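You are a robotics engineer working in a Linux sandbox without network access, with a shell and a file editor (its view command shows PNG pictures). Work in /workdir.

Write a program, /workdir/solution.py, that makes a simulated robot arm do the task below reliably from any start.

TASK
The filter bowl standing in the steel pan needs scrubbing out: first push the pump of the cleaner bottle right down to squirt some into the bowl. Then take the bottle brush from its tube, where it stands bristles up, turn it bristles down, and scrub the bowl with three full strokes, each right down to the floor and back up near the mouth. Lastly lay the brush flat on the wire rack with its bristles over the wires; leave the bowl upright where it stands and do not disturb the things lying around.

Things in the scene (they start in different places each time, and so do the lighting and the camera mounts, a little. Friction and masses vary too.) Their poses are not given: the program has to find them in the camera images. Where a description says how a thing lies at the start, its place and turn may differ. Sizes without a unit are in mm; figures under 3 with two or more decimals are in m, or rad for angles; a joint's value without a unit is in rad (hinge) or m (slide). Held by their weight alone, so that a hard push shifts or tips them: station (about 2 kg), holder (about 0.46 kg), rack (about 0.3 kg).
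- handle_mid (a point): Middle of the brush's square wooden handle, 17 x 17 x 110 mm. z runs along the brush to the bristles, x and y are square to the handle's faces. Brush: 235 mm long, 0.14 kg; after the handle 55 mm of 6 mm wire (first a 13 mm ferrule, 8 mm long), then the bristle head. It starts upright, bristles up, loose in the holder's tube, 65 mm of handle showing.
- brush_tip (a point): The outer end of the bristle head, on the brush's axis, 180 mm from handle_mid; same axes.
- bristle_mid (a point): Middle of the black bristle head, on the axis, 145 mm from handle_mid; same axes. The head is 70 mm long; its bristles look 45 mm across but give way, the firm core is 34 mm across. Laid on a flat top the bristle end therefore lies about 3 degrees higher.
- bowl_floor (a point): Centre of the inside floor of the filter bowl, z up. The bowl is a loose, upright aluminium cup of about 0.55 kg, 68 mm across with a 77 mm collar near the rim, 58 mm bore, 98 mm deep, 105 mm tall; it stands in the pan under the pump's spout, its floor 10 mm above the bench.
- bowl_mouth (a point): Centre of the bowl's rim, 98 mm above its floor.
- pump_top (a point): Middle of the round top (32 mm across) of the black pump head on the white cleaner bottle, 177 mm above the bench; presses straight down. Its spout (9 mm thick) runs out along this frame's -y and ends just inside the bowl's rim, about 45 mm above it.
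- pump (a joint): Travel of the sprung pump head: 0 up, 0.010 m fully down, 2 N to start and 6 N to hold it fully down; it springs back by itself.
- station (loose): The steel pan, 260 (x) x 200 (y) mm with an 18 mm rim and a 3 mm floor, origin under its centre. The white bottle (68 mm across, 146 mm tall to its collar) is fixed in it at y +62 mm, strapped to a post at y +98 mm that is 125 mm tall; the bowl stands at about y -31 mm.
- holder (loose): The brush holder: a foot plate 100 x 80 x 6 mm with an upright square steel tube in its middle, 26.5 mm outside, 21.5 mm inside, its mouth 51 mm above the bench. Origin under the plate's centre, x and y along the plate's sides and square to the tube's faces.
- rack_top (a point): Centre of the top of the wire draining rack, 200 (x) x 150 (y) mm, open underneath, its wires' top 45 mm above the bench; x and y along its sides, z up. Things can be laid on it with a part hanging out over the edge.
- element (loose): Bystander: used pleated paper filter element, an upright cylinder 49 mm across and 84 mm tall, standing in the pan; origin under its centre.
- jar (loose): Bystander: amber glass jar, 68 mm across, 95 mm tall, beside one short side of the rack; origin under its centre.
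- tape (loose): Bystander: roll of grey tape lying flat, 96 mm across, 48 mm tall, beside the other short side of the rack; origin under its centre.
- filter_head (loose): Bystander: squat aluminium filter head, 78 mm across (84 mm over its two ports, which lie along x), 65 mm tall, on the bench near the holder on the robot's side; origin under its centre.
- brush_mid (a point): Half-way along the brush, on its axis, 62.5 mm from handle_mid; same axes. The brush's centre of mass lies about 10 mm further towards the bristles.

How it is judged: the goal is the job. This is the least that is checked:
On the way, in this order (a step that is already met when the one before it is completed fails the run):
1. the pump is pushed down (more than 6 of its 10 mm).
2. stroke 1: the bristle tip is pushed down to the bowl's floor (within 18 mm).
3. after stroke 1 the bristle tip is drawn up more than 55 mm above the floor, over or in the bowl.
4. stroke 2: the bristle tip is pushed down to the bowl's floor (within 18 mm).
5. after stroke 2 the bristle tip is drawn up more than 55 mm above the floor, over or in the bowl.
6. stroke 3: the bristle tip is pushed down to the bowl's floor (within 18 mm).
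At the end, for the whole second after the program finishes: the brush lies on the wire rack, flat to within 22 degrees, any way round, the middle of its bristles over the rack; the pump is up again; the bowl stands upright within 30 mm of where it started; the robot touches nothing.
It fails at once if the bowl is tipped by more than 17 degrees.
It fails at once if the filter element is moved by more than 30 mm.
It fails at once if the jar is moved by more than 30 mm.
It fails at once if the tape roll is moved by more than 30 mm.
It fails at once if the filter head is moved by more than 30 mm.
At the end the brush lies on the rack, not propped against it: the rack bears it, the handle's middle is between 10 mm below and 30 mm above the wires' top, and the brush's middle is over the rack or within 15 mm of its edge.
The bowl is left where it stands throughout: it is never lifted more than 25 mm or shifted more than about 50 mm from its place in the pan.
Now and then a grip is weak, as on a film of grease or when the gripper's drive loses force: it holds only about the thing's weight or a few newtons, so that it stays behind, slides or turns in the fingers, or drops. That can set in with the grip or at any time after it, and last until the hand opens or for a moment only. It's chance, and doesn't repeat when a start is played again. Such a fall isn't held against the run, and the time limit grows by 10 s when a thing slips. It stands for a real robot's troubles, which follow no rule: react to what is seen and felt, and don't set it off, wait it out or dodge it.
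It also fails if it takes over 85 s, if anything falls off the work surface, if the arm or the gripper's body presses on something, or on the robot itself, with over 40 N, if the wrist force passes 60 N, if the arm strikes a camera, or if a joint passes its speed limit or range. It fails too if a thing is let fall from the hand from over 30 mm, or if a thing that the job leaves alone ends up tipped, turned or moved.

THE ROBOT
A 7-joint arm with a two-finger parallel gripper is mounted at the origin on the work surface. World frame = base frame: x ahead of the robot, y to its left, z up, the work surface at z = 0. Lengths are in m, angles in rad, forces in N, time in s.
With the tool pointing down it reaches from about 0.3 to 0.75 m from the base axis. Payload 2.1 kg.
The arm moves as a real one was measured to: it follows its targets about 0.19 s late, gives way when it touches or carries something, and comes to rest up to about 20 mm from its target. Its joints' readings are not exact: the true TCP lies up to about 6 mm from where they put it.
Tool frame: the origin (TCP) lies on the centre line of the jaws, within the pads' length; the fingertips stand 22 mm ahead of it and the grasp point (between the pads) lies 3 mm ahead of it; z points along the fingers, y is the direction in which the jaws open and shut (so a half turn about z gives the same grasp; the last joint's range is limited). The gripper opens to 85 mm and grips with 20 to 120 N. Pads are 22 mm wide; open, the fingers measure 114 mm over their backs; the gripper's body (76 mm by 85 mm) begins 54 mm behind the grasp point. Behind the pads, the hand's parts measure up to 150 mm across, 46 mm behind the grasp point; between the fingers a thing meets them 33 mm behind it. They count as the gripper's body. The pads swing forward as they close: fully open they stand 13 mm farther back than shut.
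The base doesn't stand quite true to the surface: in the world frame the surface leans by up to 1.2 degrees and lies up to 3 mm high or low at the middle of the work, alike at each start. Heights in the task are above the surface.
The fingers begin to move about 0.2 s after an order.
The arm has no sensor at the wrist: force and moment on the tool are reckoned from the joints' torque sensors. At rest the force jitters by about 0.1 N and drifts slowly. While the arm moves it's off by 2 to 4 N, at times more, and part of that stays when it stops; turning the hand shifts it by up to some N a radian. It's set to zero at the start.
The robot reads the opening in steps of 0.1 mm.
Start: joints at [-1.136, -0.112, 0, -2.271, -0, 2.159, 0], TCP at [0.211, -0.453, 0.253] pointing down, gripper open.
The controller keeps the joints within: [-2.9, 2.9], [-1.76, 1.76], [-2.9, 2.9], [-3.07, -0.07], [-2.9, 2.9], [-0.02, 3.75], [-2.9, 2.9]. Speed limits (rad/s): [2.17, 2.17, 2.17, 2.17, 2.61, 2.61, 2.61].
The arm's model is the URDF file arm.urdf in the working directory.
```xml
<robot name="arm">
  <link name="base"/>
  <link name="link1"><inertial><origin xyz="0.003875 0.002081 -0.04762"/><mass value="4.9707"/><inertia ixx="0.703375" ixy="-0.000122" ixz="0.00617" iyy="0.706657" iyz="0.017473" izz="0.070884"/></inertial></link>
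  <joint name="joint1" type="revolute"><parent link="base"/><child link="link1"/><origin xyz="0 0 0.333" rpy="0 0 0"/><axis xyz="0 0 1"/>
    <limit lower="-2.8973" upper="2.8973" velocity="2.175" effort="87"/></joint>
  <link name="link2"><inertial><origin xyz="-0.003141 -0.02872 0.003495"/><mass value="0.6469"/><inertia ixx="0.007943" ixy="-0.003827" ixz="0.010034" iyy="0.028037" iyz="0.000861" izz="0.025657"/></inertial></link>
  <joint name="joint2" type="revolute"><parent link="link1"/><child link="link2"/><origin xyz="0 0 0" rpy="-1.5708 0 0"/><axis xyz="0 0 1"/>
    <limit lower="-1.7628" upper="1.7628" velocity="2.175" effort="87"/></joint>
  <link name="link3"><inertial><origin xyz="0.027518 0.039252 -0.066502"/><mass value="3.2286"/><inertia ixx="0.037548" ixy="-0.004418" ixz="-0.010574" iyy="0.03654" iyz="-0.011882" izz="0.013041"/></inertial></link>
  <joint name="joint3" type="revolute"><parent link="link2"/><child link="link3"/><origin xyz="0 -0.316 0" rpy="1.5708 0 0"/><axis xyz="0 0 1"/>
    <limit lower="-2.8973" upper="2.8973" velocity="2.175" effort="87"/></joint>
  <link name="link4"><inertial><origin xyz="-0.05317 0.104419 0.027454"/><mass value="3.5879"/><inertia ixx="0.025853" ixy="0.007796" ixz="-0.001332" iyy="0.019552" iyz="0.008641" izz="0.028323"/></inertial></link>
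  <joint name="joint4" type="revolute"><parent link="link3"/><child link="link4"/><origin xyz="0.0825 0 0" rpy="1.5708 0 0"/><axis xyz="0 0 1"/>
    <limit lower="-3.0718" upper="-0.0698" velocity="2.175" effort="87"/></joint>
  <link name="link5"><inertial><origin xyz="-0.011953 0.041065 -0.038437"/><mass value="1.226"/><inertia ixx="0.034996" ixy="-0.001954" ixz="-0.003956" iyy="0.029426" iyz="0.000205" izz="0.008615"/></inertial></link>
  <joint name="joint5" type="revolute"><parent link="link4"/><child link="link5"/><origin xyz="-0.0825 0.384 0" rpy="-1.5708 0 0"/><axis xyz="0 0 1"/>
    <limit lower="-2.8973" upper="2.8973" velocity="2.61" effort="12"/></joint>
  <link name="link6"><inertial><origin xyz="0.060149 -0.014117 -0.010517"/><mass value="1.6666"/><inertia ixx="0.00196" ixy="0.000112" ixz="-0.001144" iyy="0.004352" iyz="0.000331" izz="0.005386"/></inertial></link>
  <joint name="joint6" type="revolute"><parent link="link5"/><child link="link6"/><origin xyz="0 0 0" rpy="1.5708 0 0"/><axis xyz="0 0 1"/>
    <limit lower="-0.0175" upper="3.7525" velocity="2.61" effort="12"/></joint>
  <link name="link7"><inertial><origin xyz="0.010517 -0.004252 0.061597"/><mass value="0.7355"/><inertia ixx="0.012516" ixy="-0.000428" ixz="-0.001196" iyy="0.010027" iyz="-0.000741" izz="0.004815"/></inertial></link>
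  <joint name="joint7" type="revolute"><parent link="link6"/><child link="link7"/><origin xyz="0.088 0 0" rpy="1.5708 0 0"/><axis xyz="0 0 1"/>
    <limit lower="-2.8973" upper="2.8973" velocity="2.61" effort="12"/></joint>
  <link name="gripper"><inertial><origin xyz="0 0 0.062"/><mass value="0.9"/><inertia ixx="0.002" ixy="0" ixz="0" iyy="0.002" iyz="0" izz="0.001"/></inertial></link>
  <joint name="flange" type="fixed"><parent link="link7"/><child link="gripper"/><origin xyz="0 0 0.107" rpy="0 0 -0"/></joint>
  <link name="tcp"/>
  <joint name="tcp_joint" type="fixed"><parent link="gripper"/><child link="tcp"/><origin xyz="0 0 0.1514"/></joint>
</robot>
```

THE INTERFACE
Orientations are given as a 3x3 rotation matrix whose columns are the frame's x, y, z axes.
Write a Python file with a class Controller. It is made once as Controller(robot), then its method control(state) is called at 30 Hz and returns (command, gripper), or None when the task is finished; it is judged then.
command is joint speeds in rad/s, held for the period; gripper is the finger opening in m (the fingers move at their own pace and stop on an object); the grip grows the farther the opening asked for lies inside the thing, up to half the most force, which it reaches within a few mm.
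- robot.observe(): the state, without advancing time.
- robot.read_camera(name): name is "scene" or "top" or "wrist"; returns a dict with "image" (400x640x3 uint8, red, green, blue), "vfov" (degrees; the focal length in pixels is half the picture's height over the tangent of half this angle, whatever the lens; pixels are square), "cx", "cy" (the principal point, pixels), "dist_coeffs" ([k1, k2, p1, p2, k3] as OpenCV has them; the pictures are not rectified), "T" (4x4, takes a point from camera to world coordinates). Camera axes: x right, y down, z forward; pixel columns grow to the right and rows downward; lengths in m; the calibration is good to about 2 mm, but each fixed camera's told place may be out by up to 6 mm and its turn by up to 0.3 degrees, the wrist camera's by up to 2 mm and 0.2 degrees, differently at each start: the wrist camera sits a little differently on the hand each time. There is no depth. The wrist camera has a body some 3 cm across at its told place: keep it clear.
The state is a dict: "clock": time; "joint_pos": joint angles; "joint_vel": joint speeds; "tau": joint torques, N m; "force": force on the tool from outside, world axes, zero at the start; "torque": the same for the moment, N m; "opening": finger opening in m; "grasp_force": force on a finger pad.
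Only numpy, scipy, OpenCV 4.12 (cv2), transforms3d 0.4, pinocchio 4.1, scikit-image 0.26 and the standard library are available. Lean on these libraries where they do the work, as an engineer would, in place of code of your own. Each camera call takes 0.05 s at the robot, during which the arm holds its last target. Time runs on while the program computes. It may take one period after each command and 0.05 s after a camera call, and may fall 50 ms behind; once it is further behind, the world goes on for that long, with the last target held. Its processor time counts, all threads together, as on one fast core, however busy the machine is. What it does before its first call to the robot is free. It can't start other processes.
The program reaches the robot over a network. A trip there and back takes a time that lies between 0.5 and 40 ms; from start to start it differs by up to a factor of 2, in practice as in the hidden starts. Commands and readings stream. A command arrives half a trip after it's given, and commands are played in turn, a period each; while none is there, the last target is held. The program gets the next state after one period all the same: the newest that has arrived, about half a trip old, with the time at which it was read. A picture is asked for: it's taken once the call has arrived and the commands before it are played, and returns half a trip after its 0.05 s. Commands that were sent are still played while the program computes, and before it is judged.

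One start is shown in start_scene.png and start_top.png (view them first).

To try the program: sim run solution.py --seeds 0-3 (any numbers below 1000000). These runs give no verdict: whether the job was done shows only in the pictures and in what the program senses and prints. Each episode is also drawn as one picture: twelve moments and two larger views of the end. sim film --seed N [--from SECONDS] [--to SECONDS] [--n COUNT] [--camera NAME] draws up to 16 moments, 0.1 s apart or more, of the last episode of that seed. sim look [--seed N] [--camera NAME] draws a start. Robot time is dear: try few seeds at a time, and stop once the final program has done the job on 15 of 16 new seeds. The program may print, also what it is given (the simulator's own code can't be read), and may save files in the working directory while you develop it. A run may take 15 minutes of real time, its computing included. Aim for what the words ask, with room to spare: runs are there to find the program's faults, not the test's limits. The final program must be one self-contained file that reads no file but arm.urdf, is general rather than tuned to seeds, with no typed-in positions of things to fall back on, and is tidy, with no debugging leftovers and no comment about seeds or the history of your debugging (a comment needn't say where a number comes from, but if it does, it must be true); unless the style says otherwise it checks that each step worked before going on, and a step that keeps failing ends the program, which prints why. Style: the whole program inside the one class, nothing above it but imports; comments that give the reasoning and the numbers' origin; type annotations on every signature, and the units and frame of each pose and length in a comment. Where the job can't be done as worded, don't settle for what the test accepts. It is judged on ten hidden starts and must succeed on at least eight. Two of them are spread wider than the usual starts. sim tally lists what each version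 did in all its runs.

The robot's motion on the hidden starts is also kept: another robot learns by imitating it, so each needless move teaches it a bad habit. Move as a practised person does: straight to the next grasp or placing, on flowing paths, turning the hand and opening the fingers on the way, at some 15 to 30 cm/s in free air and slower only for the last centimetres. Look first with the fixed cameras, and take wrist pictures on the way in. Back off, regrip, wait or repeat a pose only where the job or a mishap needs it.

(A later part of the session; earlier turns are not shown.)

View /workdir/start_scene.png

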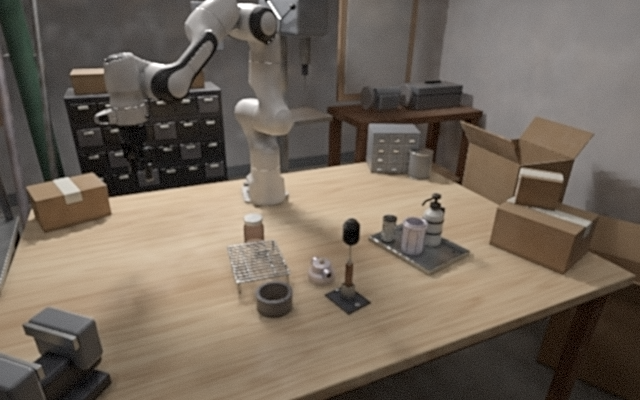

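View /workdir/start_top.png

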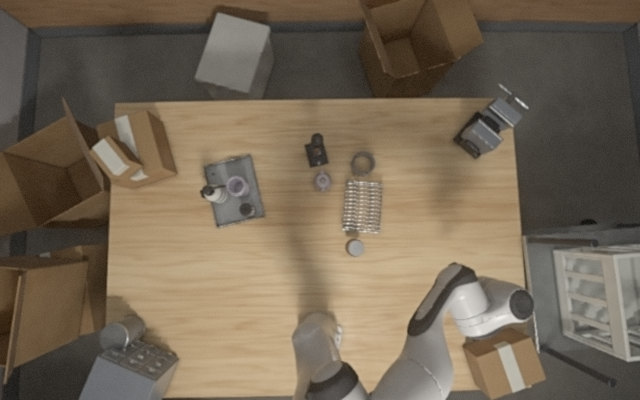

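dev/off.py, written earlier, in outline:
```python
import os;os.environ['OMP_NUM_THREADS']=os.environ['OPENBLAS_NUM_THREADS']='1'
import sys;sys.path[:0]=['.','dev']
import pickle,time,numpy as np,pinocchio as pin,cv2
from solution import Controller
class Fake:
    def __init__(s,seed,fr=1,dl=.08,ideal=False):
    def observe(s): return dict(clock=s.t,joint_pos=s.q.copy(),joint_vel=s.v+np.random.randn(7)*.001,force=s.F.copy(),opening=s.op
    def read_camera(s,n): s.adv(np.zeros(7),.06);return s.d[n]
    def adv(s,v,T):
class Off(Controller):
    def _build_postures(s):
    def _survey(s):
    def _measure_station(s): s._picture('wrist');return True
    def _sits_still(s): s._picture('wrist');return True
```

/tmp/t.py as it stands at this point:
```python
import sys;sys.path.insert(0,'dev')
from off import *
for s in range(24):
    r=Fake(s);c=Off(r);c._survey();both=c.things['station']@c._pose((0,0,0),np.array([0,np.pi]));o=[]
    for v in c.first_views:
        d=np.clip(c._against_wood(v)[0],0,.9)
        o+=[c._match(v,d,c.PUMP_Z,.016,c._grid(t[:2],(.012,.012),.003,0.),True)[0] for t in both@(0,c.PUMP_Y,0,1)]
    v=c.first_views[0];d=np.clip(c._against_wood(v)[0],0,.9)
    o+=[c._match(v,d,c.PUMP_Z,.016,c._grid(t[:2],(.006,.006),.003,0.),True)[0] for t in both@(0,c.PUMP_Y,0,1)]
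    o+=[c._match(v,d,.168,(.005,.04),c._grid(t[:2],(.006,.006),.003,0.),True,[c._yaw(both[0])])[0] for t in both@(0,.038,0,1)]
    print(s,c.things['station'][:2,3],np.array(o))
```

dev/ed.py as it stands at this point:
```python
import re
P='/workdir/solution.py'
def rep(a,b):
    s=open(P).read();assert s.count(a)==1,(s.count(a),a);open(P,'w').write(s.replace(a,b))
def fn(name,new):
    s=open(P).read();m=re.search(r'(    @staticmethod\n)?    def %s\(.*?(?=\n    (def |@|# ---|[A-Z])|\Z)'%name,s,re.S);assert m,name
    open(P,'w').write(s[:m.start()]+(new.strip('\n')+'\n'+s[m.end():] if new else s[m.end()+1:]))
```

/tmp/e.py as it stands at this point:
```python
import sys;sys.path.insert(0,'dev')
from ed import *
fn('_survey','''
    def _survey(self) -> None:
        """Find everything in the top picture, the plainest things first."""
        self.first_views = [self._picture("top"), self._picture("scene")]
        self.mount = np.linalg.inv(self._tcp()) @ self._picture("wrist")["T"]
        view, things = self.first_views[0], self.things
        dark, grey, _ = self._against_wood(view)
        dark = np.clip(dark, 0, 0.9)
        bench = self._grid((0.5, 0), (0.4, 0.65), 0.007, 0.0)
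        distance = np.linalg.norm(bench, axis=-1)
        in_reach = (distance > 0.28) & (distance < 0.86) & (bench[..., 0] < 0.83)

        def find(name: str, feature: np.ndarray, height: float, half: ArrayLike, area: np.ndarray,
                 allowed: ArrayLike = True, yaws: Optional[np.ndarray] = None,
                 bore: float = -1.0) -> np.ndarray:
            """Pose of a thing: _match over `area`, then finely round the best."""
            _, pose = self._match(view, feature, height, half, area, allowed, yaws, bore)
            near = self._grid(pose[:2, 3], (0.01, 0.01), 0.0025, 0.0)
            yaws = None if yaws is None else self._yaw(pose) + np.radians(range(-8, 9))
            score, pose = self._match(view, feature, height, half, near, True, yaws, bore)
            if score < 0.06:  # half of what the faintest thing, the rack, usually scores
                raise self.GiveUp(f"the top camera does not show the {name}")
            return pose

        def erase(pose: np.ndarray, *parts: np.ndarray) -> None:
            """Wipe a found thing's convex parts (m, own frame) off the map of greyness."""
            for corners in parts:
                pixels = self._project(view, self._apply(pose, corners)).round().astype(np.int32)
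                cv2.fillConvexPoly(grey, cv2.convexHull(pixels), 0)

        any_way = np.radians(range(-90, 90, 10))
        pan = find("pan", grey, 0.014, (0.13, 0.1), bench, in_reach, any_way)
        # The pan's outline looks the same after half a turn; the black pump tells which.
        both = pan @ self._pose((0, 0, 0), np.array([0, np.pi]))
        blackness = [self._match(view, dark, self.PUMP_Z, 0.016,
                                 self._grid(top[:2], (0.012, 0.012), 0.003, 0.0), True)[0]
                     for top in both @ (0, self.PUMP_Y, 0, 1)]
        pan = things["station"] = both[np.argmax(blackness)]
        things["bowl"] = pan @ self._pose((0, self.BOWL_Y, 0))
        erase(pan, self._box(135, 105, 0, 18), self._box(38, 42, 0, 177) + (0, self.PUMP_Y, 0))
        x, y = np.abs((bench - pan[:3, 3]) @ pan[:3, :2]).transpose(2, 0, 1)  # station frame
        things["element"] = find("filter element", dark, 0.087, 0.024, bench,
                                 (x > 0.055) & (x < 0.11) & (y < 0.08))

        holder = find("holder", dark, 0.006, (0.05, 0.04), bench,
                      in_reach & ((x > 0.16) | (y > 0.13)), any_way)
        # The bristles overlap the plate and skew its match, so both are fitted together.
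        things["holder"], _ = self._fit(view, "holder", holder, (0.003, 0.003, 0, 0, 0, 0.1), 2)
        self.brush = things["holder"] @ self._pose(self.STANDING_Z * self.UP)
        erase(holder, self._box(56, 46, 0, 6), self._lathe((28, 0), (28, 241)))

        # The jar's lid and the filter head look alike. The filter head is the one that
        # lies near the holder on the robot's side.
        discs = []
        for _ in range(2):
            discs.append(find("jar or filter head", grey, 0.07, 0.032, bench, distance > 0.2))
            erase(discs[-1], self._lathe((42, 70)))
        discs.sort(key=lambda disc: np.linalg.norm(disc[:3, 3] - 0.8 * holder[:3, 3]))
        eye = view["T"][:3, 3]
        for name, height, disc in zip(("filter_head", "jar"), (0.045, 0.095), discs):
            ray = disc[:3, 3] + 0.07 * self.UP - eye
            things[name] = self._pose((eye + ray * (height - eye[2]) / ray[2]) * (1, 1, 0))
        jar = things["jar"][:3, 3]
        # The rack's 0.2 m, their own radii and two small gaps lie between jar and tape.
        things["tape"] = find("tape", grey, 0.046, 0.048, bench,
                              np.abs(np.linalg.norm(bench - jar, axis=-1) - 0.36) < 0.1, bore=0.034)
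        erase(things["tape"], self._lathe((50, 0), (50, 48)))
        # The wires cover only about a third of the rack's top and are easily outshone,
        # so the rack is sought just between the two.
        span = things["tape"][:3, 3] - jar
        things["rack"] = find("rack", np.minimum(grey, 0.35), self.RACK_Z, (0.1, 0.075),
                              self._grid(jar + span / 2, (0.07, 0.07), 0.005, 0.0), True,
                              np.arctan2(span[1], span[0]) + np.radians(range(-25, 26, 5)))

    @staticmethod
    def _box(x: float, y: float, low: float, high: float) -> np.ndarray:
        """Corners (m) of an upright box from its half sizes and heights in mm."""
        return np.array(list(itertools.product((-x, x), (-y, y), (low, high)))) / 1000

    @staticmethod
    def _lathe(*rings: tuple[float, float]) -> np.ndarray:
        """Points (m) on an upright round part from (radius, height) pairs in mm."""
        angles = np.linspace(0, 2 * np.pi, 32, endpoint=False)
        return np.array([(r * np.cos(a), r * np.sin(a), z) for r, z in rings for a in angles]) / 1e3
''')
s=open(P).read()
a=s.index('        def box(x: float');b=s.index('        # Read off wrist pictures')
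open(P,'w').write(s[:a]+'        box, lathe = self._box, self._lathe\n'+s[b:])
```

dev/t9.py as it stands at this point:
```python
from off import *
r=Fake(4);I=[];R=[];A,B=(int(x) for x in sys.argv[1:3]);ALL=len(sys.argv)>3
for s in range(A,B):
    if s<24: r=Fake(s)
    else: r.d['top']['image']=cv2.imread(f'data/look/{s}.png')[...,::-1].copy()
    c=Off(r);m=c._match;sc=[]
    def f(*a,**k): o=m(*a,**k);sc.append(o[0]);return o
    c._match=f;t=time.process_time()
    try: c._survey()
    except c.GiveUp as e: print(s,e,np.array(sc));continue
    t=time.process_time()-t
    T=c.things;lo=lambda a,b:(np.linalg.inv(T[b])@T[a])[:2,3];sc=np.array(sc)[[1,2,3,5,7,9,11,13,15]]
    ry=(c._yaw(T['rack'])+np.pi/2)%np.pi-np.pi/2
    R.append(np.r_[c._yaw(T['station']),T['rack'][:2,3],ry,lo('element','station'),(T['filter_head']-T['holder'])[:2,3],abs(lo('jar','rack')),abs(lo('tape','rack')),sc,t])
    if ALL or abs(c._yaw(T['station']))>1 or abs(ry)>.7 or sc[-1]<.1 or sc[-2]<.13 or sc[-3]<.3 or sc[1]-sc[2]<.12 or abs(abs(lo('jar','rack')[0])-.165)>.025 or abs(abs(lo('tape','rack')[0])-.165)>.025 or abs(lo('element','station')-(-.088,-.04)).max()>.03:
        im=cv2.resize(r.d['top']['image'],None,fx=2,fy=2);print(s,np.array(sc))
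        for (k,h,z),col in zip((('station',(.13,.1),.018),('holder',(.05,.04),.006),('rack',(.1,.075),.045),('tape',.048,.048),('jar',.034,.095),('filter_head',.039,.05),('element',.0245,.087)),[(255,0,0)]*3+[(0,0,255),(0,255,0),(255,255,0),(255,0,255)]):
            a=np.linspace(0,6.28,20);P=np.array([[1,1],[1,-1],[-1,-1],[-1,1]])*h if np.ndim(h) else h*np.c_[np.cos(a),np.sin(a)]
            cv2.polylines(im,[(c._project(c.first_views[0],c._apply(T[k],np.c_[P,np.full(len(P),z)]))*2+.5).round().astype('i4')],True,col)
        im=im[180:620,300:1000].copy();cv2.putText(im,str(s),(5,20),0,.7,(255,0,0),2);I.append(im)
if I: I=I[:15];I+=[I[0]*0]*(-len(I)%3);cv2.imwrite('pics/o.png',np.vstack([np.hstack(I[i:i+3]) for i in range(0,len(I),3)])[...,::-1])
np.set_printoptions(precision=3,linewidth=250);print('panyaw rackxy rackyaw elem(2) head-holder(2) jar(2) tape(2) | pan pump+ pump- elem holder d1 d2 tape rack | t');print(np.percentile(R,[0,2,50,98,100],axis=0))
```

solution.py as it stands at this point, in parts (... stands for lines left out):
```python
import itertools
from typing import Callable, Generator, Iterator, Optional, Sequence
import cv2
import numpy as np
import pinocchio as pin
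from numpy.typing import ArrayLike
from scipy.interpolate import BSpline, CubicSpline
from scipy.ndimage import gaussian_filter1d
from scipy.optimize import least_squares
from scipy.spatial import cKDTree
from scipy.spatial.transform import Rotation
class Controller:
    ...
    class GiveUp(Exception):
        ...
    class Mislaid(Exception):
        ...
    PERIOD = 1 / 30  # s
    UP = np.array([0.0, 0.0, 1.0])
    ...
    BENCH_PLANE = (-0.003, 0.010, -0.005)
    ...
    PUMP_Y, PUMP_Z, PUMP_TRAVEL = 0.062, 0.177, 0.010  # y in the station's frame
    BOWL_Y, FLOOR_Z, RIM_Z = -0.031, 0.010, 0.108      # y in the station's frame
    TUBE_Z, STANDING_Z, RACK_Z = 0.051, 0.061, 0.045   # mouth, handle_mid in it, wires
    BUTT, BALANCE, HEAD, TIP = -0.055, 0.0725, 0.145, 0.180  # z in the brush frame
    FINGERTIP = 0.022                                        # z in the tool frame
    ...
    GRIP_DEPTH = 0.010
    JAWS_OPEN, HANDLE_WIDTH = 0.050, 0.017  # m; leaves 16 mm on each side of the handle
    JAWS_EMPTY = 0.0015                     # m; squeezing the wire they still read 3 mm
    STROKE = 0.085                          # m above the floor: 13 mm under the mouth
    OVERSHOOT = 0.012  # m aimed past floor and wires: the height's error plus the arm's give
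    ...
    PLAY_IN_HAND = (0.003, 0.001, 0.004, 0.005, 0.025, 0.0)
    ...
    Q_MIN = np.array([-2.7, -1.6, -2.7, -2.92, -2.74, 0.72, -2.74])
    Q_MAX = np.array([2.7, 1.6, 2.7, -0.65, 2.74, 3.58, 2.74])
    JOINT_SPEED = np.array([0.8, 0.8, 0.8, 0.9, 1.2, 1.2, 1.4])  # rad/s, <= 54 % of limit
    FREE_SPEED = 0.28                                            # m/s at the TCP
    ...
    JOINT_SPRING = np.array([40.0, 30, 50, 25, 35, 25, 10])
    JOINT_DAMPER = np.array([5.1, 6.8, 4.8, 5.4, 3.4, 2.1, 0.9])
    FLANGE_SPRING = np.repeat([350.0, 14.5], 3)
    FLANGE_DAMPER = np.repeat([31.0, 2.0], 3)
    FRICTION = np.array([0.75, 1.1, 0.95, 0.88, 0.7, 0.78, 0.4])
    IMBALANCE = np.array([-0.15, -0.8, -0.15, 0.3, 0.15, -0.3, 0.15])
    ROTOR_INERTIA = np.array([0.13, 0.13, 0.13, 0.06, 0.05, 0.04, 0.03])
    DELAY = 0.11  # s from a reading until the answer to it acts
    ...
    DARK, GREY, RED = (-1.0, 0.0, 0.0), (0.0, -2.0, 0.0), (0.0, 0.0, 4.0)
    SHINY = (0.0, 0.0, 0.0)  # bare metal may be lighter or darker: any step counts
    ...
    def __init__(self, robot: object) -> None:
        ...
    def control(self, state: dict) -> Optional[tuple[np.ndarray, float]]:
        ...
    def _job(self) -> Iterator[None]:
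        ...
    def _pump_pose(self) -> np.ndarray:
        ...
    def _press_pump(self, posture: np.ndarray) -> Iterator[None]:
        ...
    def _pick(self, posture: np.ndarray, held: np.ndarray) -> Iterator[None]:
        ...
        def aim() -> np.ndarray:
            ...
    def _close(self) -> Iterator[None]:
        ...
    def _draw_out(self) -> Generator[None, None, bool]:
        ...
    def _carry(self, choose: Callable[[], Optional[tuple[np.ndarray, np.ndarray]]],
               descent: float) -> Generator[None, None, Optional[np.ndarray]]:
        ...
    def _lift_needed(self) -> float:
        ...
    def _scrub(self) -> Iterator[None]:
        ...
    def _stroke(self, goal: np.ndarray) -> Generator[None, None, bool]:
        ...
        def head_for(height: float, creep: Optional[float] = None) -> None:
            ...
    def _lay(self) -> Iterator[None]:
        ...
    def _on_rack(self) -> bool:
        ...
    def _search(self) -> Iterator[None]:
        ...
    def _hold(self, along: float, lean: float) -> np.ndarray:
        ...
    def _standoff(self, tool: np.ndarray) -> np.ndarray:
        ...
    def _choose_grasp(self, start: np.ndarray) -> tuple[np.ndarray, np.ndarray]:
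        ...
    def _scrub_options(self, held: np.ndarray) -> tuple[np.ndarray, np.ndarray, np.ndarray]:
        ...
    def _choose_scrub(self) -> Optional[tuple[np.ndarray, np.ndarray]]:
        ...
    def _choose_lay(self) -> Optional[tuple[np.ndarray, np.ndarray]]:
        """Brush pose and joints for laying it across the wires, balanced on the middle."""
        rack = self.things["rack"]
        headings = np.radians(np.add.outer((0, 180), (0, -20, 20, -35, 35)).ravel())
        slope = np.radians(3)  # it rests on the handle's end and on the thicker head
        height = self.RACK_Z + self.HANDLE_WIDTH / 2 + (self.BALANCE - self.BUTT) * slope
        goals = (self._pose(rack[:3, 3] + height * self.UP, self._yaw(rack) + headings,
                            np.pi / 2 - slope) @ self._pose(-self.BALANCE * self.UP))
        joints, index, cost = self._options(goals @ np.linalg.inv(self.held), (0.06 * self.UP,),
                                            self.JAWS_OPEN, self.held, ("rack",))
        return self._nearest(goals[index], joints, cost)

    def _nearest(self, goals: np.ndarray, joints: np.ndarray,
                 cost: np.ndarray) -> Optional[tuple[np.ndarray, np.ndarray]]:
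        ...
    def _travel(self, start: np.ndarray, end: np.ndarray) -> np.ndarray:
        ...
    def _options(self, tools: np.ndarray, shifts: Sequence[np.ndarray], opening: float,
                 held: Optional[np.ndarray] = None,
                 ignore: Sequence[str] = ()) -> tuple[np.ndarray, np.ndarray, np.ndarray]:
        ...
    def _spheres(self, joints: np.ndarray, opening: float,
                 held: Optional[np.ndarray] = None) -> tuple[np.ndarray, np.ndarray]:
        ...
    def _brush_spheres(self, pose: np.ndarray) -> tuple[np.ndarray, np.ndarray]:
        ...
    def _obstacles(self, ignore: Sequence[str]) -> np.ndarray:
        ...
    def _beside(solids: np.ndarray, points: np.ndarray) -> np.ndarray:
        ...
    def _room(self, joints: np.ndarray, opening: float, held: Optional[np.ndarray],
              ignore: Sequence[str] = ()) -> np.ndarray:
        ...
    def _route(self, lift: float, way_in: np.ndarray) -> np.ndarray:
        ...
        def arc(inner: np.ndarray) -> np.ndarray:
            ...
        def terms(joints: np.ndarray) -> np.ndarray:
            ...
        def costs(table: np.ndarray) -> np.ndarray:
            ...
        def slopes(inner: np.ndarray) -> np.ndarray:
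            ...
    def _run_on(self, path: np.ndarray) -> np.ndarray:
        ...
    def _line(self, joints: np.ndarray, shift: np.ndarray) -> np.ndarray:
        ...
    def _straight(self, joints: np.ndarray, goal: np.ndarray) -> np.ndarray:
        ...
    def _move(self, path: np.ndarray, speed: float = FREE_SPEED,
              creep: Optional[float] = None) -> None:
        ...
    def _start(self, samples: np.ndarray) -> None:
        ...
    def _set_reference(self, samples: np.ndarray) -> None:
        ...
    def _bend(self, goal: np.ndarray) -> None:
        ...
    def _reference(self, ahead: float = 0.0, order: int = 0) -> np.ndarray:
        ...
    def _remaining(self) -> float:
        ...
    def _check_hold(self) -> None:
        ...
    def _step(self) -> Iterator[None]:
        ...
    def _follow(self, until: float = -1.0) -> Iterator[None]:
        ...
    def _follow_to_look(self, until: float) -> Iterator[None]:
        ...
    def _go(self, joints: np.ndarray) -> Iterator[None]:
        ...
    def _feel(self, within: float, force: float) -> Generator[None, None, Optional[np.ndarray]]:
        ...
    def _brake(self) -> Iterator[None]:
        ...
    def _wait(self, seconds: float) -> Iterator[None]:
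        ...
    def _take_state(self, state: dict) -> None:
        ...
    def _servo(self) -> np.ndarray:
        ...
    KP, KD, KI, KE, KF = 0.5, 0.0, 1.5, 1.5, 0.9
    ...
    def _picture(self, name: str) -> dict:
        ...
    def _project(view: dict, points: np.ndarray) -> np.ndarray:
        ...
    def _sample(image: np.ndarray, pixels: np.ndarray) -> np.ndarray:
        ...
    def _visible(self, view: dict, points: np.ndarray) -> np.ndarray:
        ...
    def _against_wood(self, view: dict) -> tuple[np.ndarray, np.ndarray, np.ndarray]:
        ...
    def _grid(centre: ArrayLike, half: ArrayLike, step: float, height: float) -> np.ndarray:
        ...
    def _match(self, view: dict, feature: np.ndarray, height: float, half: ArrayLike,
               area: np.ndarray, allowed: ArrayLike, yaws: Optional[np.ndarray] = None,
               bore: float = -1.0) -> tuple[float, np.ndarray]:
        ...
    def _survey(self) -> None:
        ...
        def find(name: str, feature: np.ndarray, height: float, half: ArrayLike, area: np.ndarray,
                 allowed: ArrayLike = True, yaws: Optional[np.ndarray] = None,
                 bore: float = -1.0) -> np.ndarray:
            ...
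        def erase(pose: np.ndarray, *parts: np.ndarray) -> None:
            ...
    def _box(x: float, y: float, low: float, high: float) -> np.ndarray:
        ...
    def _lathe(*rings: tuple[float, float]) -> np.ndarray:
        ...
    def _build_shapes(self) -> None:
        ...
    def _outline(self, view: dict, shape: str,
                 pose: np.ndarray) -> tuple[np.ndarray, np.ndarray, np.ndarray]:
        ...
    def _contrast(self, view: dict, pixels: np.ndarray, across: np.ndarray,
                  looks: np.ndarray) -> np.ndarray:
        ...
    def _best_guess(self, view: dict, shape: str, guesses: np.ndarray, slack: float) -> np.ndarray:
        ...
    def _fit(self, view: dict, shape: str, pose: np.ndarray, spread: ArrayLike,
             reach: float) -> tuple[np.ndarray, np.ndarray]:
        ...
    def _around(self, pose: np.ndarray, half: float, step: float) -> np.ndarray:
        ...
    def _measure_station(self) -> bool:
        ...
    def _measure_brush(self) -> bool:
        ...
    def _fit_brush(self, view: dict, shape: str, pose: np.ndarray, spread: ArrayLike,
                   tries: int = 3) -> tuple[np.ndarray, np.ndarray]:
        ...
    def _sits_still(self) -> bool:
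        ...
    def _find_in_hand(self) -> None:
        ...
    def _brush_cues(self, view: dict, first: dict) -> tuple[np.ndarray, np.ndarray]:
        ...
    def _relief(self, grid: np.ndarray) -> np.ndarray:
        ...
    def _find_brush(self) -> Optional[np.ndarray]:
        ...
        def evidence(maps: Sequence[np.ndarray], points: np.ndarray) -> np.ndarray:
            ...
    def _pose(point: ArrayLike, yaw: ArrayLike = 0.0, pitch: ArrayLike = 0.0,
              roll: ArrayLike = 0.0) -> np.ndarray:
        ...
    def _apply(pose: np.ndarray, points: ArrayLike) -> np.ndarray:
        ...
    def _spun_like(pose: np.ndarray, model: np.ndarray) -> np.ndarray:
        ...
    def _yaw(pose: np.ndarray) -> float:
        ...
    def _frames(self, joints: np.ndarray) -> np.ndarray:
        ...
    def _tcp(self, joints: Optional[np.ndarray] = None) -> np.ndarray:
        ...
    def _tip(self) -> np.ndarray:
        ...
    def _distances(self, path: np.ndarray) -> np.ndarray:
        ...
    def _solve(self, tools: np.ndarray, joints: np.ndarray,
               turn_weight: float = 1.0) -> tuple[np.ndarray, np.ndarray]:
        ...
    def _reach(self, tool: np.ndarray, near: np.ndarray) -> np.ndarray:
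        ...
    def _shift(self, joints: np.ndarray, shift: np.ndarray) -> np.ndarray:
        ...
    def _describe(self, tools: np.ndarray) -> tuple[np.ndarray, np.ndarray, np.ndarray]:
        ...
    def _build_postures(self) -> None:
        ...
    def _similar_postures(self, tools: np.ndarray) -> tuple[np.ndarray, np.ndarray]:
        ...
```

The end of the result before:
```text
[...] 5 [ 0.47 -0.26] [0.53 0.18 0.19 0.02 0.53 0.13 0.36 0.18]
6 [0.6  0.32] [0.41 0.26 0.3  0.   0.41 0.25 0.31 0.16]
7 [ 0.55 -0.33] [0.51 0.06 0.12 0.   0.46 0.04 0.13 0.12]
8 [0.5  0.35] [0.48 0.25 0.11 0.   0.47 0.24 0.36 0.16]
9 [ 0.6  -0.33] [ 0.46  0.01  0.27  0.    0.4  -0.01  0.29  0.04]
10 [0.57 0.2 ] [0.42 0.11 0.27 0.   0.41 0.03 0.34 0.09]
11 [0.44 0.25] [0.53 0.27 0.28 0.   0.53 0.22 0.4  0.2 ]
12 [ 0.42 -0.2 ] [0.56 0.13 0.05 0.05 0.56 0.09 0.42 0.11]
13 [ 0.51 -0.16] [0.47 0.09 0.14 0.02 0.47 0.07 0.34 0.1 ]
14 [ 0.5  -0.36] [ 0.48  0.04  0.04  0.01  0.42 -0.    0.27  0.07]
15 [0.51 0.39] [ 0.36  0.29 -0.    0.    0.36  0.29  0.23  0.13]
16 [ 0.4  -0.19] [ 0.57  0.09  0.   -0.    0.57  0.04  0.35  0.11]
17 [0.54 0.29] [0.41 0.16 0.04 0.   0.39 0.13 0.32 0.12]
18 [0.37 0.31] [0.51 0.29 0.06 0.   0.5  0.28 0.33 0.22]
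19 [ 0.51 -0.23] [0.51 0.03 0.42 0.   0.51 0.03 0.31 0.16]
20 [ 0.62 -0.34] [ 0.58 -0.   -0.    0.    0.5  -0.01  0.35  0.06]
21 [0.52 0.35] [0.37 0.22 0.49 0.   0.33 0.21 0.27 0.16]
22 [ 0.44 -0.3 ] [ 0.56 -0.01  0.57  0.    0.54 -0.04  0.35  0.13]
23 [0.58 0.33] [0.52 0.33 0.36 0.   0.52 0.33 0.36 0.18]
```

```bash
cd /workdir && cat > /tmp/t.py <<'EOF'
import sys;sys.path.insert(0,'dev')
from off import *
O=[]
for s in [*range(24),*range(500,660)]:
    r=Fake(s if s<24 else 4)
    if s>24: r.d['top']['image']=cv2.imread(f'data/look/{s}.png')[...,::-1].copy()
    c=Off(r);c._survey();both=c.things['station']@c._pose((0,0,0),np.array([0,np.pi]));o=[]
    v=c.first_views[0];D=c._against_wood(v)[0];d=np.clip(D,0,.9)
    for f in (d,D):
        o+=[c._match(v,f,c.PUMP_Z,.016,c._grid(t[:2],(.012,.012),.003,0.),True)[0] for t in both@(0,c.PUMP_Y,0,1)]
    o+=[c._match(v,D,.168,(.005,.04),c._grid(t[:2],(.009,.009),.003,0.),True,[c._yaw(both[0])])[0] for t in both@(0,.038,0,1)]
    B=cv2.GaussianBlur(D,(0,0),1.5)
    o+=[c._sample(B,c._project(v,c._grid(t[:2],(.012,.012),.003,.177))).max() for t in both@(0,c.PUMP_Y,0,1)]
    o+=[c._match(v,D,.168,(.0045,.02),c._grid(t[:2],(.009,.009),.002,0.),True,[c._yaw(both[0])])[0] for t in both@(0,.022,0,1)]
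    O.append(o)
O=np.array(O);d=O[:,::2]-O[:,1::2];print(np.percentile(d,[0,2,10,50],axis=0));print(np.percentile(O[:,1::2]/O[:,::2],[100,98,90,50],axis=0))
EOF
python /tmp/t.py
```

```text
[[ 0.07  0.09  0.01 -0.11 -0.15]
 [ 0.1   0.12  0.05  0.06 -0.12]
 [ 0.17  0.23  0.09  0.13 -0.01]
 [ 0.33  0.4   0.18  0.37  0.1 ]]
[[0.79 0.77 0.95 1.22 3.34]
 [0.7  0.68 0.83 0.91 2.36]
 [0.6  0.52 0.61 0.84 1.08]
 [0.26 0.23 0.46 0.56 0.61]]
```

```bash
cd /workdir && cat > /tmp/e.py <<'EOF'
import sys;sys.path.insert(0,'dev')
from ed import *
rep('''        blackness = [self._match(view, dark, self.PUMP_Z, 0.016,
                                 self._grid(top[:2], (0.012, 0.012), 0.003, 0.0), True)[0]
                     for top in both @ (0, self.PUMP_Y, 0, 1)]
        pan = things["station"] = both[np.argmax(blackness)]
''','''        pan = things["station"] = max(both, key=self._pump_contrast)
''')
rep('''    @staticmethod
    def _box(''','''    def _pump_contrast(self, station: np.ndarray) -> float:
        """How well both fixed cameras show a black spot where a pan's pose puts the pump."""
        top = self._apply(station, (0, self.PUMP_Y, 0))
        near = self._grid(top[:2], (0.012, 0.012), 0.003, 0.0)
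        return sum(self._match(view, self._against_wood(view)[0], self.PUMP_Z, 0.016, near, True)[0]
                   for view in self.first_views)

    @staticmethod
    def _box(''')
rep('''        height = self.RACK_Z + self.HANDLE_WIDTH / 2 + (self.BALANCE - self.BUTT) * slope
        goals = (self._pose(rack[:3, 3] + height * self.UP, self._yaw(rack) + headings,
                            np.pi / 2 - slope) @ self._pose(-self.BALANCE * self.UP))
''','''        middle = 0.090  # z in the brush frame: the tip ends 10 mm short of the rack's edge
        height = self.RACK_Z + self.HANDLE_WIDTH / 2 + 0.1 * slope  # that edge is 0.1 m away
        goals = (self._pose(rack[:3, 3] + height * self.UP, self._yaw(rack) + headings,
                            np.pi / 2 - slope) @ self._pose(-middle * self.UP))
''')
rep('laying it across the wires, balanced on the middle.','laying it across the wires, its whole head on them.')
rep("# it rests on the handle's end and on the thicker head","# it rests on the handle and on the thicker head")
EOF
python /tmp/e.py; python dev/t9.py 0 24 | tail -7 | cut -c1-100; cat dev/tail.py dev/show.py; tail -40 dev/history.txt
```

```text
22 [0.69 0.8  0.76 0.02 0.54 0.52 0.63 0.58 0.33]
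panyaw rackxy rackyaw elem(2) head-holder(2) jar(2) tape(2) | pan pump+ pump- elem holder d1 d2 tape
[[-0.471  0.408 -0.374 -0.401 -0.097 -0.058 -0.153 -0.037  0.154  0.005  0.152  0.001  0.518  0.402 
 [-0.407  0.412 -0.358 -0.393 -0.096 -0.057 -0.146 -0.031  0.155  0.005  0.154  0.001  0.53   0.41  
 [-0.096  0.519 -0.011 -0.096 -0.084 -0.037 -0.124  0.006  0.165  0.027  0.164  0.016  0.635  0.596 
 [ 0.357  0.593  0.375  0.357 -0.078 -0.022 -0.095  0.089  0.177  0.046  0.172  0.047  0.711  0.768 
 [ 0.454  0.612  0.385  0.404 -0.077 -0.021 -0.093  0.091  0.178  0.048  0.172  0.051  0.717  0.798 

import pickle as _pk, hashlib as _h, time as _t
_Base=Controller
np.set_printoptions(precision=1,suppress=True,linewidth=200)
class Controller(_Base):
    def __init__(s,r):
        s.L=[];s.V=[];s.Fi=[];s.id=None;s.mute=False;super().__init__(r)
    def _picture(s,n):
        v=super()._picture(n);v['k']=len(s.V);s.V.append(dict({k:x for k,x in v.items() if k!='channels'},name=n,state=s.state,held=s.held,brush=s.brush.copy(),things=dict(s.things)))
        if s.id is None: s.id=_h.md5(v['image'].tobytes()).hexdigest()[:8];print('ID',s.id)
        return v
    def _fit(s,view,shape,pose,spread,reach):
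        p,on=super()._fit(view,shape,pose,spread,reach);sup=on.mean();views=[view]
        if not s.mute:
            s.Fi.append(([v['k'] for v in views],shape,pose,p,sup))
            if VERB: print(f'{s.state["clock"]:.1f} {shape} {sup:.2f}',p[:3,3]*1e3,Rotation.from_matrix(p[:3,:3]).as_euler('ZYX',True))
        return p,on
    def _sits_still(s):
        s.mute=True;t=_t.process_time();o=super()._sits_still();t=_t.process_time()-t;s.mute=False;h=s.held
        s.Fi.append(([len(s.V)-1],'brush',None,s.V[-1]['T']@np.linalg.inv(s.mount)@h,float(o)))
        if VERB or not o: print(f'{s.state["clock"]:.1f} held tip',(h@[0,0,.18,1])[:3]*1e3,f'lean {np.degrees(np.arcsin(h[2,2])):.1f} open {s.state["opening"]*1e3:.1f} gf {s.state["grasp_force"]:.0f} tipz {s._tip()[2]*1e3:.1f} cpu {t:.3f}')
        return o
    def _find_in_hand(s):
        s.mute=True;super()._find_in_hand();s.mute=False;h=s.held
        s.Fi.append(([len(s.V)-1],'brush',None,s.V[-1]['T']@np.linalg.inv(s.mount)@h,1))
        print(f'{s.state["clock"]:.1f} WIDE',s.in_view,(h@[0,0,.18,1])[:3]*1e3,f'lean {np.degrees(np.arcsin(h[2,2])):.1f}')
    def _find_brush(s):
        s.mute=False;p=super()._find_brush();print(f'{s.state["clock"]:.1f} FIND',None if p is None else (p[:3,3]*1e3,p[:3,2]*10))
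        if p is not None: s.Fi.append(([len(s.V)-2,len(s.V)-1],'brush',None,p,1))
        return p
    def _feel(s,*a,**k):
        o=yield from super()._feel(*a,**k)
        if CENTRE and s.held is not None and s._tip()[2]<.03 and s.strokes!=1:
            a=np.arange(32)*np.pi/16;la=lambda *r:np.array([(q*np.cos(t),q*np.sin(t),z) for q,z in r for t in a])/1000
            s.shapes['out']=[(la((34,20),(34,108)),s.SHINY),(la((38.5,94),(38.5,102)),s.SHINY)];v=s._picture('wrist');b=s.things['bowl'];s.mute=True
            p,on=s._fit_brush(v,'out',s._best_guess(v,'out',s._around(b,.012,.001),3),(.003,.003,.003,.005,.005,0));s.mute=False;s.Fi.append(([v['k']],'out',b,p,1))
            print('CENTRE head-bowl (station xy)',(s._apply(v['T']@np.linalg.inv(s.mount)@s.held,(0,0,.145))-p[:3,3])@s.things['station'][:3,:2]*1e3,round(on.mean(),2),'q',s.state['joint_pos'])
        print(f'{s.state["clock"]:.1f} feel',o,f'z {(s._tip()[2] if s.held is not None else s._tcp()[2,3]-s._pump_pose()[2,3])*1e3:.1f}');return o
    def control(s,st):
        try: o=super().control(st)
        except Exception:
            import traceback;print(traceback.format_exc());o=None
        s.L.append((s.state,s._reference(),s.target.copy(),s._tcp(),s._tcp(s._reference()),s.bias.copy(),s.grip))
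        if o is None or st["clock"]>83 or (DUMP and len(s.L)%DUMP==0): _pk.dump((s.L,s.V,s.Fi),open(f'data/r_{s.id}.pkl','wb'))
        return inject(s,o) if o else o
from off import *
from plot import plot
def load(k):
    L,V,F=pickle.load(open(f'data/run{k}.pkl','rb'))
    for v in V: v['channels']=cv2.transform(cv2.LUT(v["image"], np.log(np.arange(256, dtype=np.float32) + 8)), np.array([[1 / 3] * 3, [1, 0, -1], [1, -1, 0]]))
    for v in V: v['channels'][...,0]=cv2.cvtColor(v['image'],cv2.COLOR_RGB2GRAY)/70+.1
    return L,V,F
c=Controller(Fake(0))
def draw(im,v,shape,p,col=(255,0,0)):
    c.things=v.get("things") or dict(bowl=np.eye(4))
    for u in c._project(v,c._apply(p,c._outline(v,shape,p)[0])): cv2.circle(im,tuple((u*8).round().astype(int)),7,col,-1,cv2.LINE_AA,3)
def tile(I,n,f='pics/n.png'):
    I=I+[I[0]*0]*(-len(I)%n);cv2.imwrite(f,np.vstack([np.hstack(I[i:i+n]) for i in range(0,len(I),n)])[...,::-1])
if __name__=='__main__':
    L,V,F=load(sys.argv[1]);S=lambda k:np.array([l[0][k] for l in L]);t=S('clock');t=t+np.arange(len(t))*1e-7;T=np.array([l[3] for l in L]);R=np.array([l[4] for l in L])
    cv2.imwrite('pics/m.png',np.vstack([plot(t,(T-R)[:,:3,3]*1e3,'tcp err'),plot(t,((T-R)@[-.14,0,.01,1])[:,:3]*1e3,'tip err'),plot(t,T[:,:3,3],'pos'),plot(t,np.linalg.norm(np.gradient(T[:,:3,3],t,axis=0),axis=1),'speed'),plot(t,S('joint_vel'),'v'),plot(t,S('force'),'F',h=300),plot(t,[l[5] for l in L],'bias'),plot(t,np.c_[S('opening')*1e3,S('grasp_force')],'grip',h=150)]))
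    I=[v['image'].copy() for v in V]
    for ks,sh,_,p,sup in F:
        for k in ks: draw(I[k],V[k],sh,p)
    for i,v in zip(I,V): cv2.putText(i,'%d t=%.1f'%(v['k'],v['state']['clock']),(5,390),0,.6,(255,255,0),2)
    tile([I[k] for k in (map(int,sys.argv[2].split(',')) if len(sys.argv)>2 else range(3,len(I)))],3)
    21.1 feel [ 0.4 -1.3  5.4] z 9.3
    23.1 feel [-0.6  1.3  4.7] z 9.2
    25.2 feel [-0.3 -0.   8.5] z 9.1
    29.7 feel [-2.5 -3.   5.7] z 61.2
    Done: pumped, scrubbed three strokes, brush on the rack.
seed 1 drawn, picture: /workdir/pics/film_51_1.png
1 run
seed 7: ran (28.5 s, 1.18 s of it while the program computed)
  peaks (forces smoothed over 0.04 s; joint_speed as a share of its limit): {'wrist_N': 18.02, 'joint_speed': 0.53}
  printed:
    ID 70d01e7e
    3.5 feel [-4.   2.2 12.1] z -11.7
    11.6 feel [ 1.6 -1.4  6.8] z 8.6
    13.6 feel [-1.1 -0.6  6.9] z 8.7
    15.7 feel [-1.   0.8  7. ] z 8.7
    17.7 INJECT carrydrop
    Looking for the brush: it slid out of the fingers.
    19.3 FIND (array([521. ,  50. ,   9.4]), array([-5.6, -8.3,  0.5]))
    19.6 FIND (array([516. ,  40. ,   9.4]), array([-5.6, -8.3,  0.5]))
    25.8 feel [-2.2 -2.4  8. ] z 64.2
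    Done: pumped, scrubbed three strokes, brush on the rack.
seed 7 drawn, picture: /workdir/pics/film_52_7.png
1 run
seed 13: ran (16.87 s, 1.81 s of it while the program computed)
  peaks (forces smoothed over 0.04 s; joint_speed as a share of its limit): {'wrist_N': 15.64, 'joint_speed': 0.54}
  printed:
    ID c9d185c1
    3.6 feel [-4.8  0.9 15.3] z -12.3
    10.1 INJECT slide
    10.7 held tip [-137.6   -0.5  -21.7] lean -12.7 open 11.2 gf 59 tipz 152.8 cpu 0.081
    The brush has slipped in the fingers.
    11.3 WIDE True [-191.1    3.5   21.9] lean 1.2
    12.7 held tip [-191.1    3.5   21.9] lean 1.2 open 11.0 gf 60 tipz 148.8 cpu 0.080
    The brush has slipped in the fingers.
    13.3 WIDE True [-186.6    3.9    6.1] lean -5.0
    15.3 feel [0.1 0.8 6.8] z 102.8
    The brush caught 90 mm above the bowl's floor.
    Stopped: something holds the arm back.
seed 13 drawn, picture: /workdir/pics/film_53_13.png
1 run
```

```bash
cd /workdir && sed -i 's/\[\[1,2,3,5,7,9,11,13,15\]\]/[[1,2,4,7,9,11,13,15,17]]/' dev/t9.py && cat > /tmp/t.py <<'EOF'
import sys;sys.path.insert(0,'dev')
from off import *
L,V,F=pickle.load(open('data/run13.pkl','rb'))
for l in L:
    if 14.9<l[0]['clock']<17: print(round(l[0]['clock'],2),l[0]['force'],(l[3]-l[4])[:3,3]*1e3,round(l[3][2,3]*1e3))
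for s in (2,3,6,9,11):
    L,V,F=pickle.load(open(f'data/run{s}.pkl','rb'))
    print(s,' '.join('%.1f/%.0f'%((l[3]-l[4])[2,3]*1e3,l[0]['force'][2]) for l in L[-380:-230:2]))
EOF
python /tmp/t.py; python dev/show.py 13 7,8,9,10,11,12,13,14,15
```

View /workdir/pics/n.png

```text
14.93 [ 6.   -4.93 -8.07] [-0.04 -0.16 -0.38] 351
14.97 [ 6.27 -5.75 -8.33] [-0.12 -0.31 -0.49] 348
15.0 [ 5.81 -5.19 -8.18] [-0.17 -0.48 -0.41] 345
15.1 [ 6.63 -4.88 -6.21] [ 0.14 -0.55  0.19] 333
15.13 [ 6.51 -3.89 -8.36] [ 0.24 -0.45 -0.05] 327
15.17 [ 6.21 -4.46 -8.17] [ 0.41 -0.25 -0.17] 322
15.2 [ 6.04 -3.41 -8.83] [ 0.61 -0.01  0.33] 316
15.23 [ 7.41 -3.04 -7.2 ] [0.82 0.15 0.99] 309
15.27 [ 7.56 -3.37 -7.55] [0.92 0.29 1.64] 303
15.3 [ 7.61 -4.16 -8.07] [0.94 0.41 2.17] 295
15.39 [ 7.62 -4.91 -8.43] [ 0.75 -0.11 -9.82] 276
15.43 [ 7.46 -4.61 -8.79] [  0.5   -0.52 -17.1 ] 268
15.46 [ 7.07 -4.89 -9.71] [  0.25  -0.99 -23.9 ] 262
15.49 [  6.65  -5.08 -10.88] [  0.17  -1.39 -29.76] 256
15.53 [  6.47  -4.91 -13.57] [  0.14  -1.46 -33.93] 252
15.56 [  5.07  -4.7  -16.17] [  0.2   -1.14 -35.55] 251
2 -2.2/-5 -1.9/-4 -2.3/-6 -2.6/-5 -2.7/-5 -2.6/-4 -2.6/-4 -2.6/-4 -2.6/-4 -2.4/-3 -2.2/-2 -2.2/-3 -2.8/-1 -3.0/-0 -3.1/-2 -3.0/-1 -2.9/-1 -2.8/-1 -2.9/-2 -2.9/-2 -2.3/-0 -2.3/-1 -2.0/1 -1.5/0 -1.0/-1 -0.7/-1 -0.6/-0 -0.5/-0 -0.3/-0 -0.0/-0 0.3/-1 0.4/-1 0.4/-1 -0.0/-0 -0.5/-1 -1.0/-1 -1.2/-1 -1.4/-1 -1.3/-1 -1.2/-1 -1.0/-1 -0.9/-1 0.9/2 3.4/3 4.6/6 4.3/7 3.5/0 0.9/-2 -2.0/-3 -3.6/-3 -3.9/-2 -3.3/-2 -2.7/-2 -2.2/-2 -2.0/-1 -1.9/0 -1.4/-1 -0.5/-1 -0.2/-1 -0.5/-0 -0.6/-0 -0.5/0 -0.2/-1 -0.1/-2 -0.1/-2 -0.4/-1 -0.7/-2 -0.9/-1 -1.1/-1 -1.1/-1 -1.0/-1 -0.8/-1 1.3/2 3.9/4 5.1/7
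3 0.3/-2 0.0/-2 -0.1/-2 -0.2/-2 -0.2/-2 0.0/-1 0.3/-1 0.4/-2 0.6/-1 0.8/-0 1.0/-1 1.0/-1 0.8/-1 0.6/-1 0.6/-2 0.5/-0 0.7/-1 0.8/-3 0.6/-1 0.2/-3 -0.4/-2 -0.8/-3 -0.9/-3 -0.8/-2 -0.7/-3 -0.6/-3 -0.5/-4 -0.2/-4 0.3/-2 0.2/-4 0.4/-3 0.2/-4 0.7/-3 1.0/-2 0.8/-4 0.4/-5 0.2/-5 0.3/-6 0.6/-5 0.7/-4 0.8/-5 0.7/-5 0.6/-5 0.5/-4 0.5/-5 0.6/-4 0.6/-4 0.6/-4 0.5/-4 1.8/1 1.8/0 1.7/-5 0.8/-5 -0.7/-6 -2.1/-7 -2.8/-5 -3.0/-5 -2.7/-4 -2.4/-4 -2.1/-4 -1.8/-3 -1.6/-3 -1.4/-4 -1.1/-4 -0.5/-4 0.6/-3 1.2/-2 1.4/-3 1.2/-5 1.0/-4 1.0/-4 0.9/-3 1.0/-4 0.9/-3 1.0/-3
6 -0.5/6 -0.5/7 -0.1/5 0.4/7 0.3/5 0.0/5 -0.2/5 -0.5/5 -0.7/4 -0.8/5 -0.8/3 -0.6/3 -0.2/3 0.0/2 -0.1/2 -0.2/2 -0.3/1 -0.3/-0 -0.3/-0 -0.2/-1 -0.2/-1 -0.4/-1 -0.6/-2 -1.0/-1 -1.4/-0 -1.1/0 -0.3/-0 0.6/-1 1.2/-2 1.2/-3 0.9/-4 0.6/-4 0.5/-4 0.8/-3 1.0/-4 1.2/-4 1.4/-4 1.5/-3 1.5/-3 1.4/-3 1.2/-3 1.0/-4 1.0/-3 2.8/2 5.0/-1 6.2/1 6.8/1 6.9/2 6.9/2 6.9/2 6.8/3 6.7/3 6.2/3 4.6/-2 0.8/-4 -3.6/-4 -7.4/-4 -9.9/-3 -10.3/-3 -8.7/-2 -6.3/-1 -3.8/0 -2.1/-0 -1.4/-2 -1.4/-3 -1.3/-2 -1.5/-1 -1.7/-0 -1.7/-1 -1.5/-2 -1.1/-2 -0.6/-2 -0.2/-3 0.1/-4 0.3/-4
9 -0.4/-0 -0.3/-1 -0.3/-1 -0.2/-1 0.2/0 1.1/2 1.1/1 0.9/-0 0.1/0 -0.8/1 -1.1/0 -0.9/0 -0.5/0 -0.2/1 -0.0/2 0.1/1 0.3/1 0.4/-1 0.6/-1 0.7/-1 0.6/-0 0.1/-0 -0.1/-1 0.1/0 0.8/-1 1.6/-1 2.0/-2 1.9/-1 1.6/-1 1.4/-1 1.1/-1 1.0/-1 0.8/-2 0.7/-1 0.6/-0 0.6/-0 0.5/0 0.3/0 0.1/0 2.3/4 2.2/4 2.2/-2 1.7/-2 0.3/-3 -1.7/-2 -3.5/-3 -4.4/-3 -4.1/-2 -3.1/-0 -1.9/-0 -0.9/1 -0.3/1 0.1/-0 0.3/-0 0.8/1 1.1/2 1.2/1 1.3/-0 1.4/1 1.4/-0 1.1/-1 0.9/-1 0.9/-1 0.8/-2 0.7/-2 0.4/-1 0.1/-1 -0.1/-2 0.1/6 2.9/2 5.2/2 7.1/4 8.4/4 8.8/5 8.9/6
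11 -0.1/-5 -0.1/-5 -0.3/-6 -0.5/-8 -0.6/-8 -0.8/-9 -1.0/-9 -0.8/-9 -0.4/-7 0.1/-7 0.2/-6 0.1/-7 -0.1/-7 -0.4/-6 -0.7/-6 -0.9/-6 -1.0/-6 -1.1/-5 -1.3/-5 -1.4/-5 -1.4/-5 -1.1/-4 -0.7/-3 -0.0/-2 0.1/-2 -0.1/-2 -0.2/-2 -0.1/-1 0.1/-1 0.1/-0 0.7/-1 -0.0/-3 -0.5/-2 -0.1/-2 0.3/-3 0.5/-3 0.3/-3 -0.1/-4 -0.4/-4 -0.5/-4 0.1/-3 0.3/-4 0.6/-4 0.9/-3 0.8/-3 0.6/-4 0.3/-5 0.2/-5 0.1/-5 0.1/-5 0.2/-5 0.2/-4 0.1/-4 0.0/-4 0.1/-4 0.1/-4 0.3/-4 0.5/-3 0.7/3 1.8/4 1.6/3 1.1/-4 -0.4/-5 -1.9/-6 -3.0/-7 -3.2/-6 -2.8/-5 -2.2/-4 -1.7/-5 -1.4/-3 -1.2/-3 -1.1/-4 -0.8/-4 -0.0/-4 1.2/-3
Traceback (most recent call last):
  File "/workdir/dev/show.py", line 21, in <module>
    tile([I[k] for k in (map(int,sys.argv[2].split(',')) if len(sys.argv)>2 else range(3,len(I)))],3)
          ~^^^
IndexError: list index out of range
```

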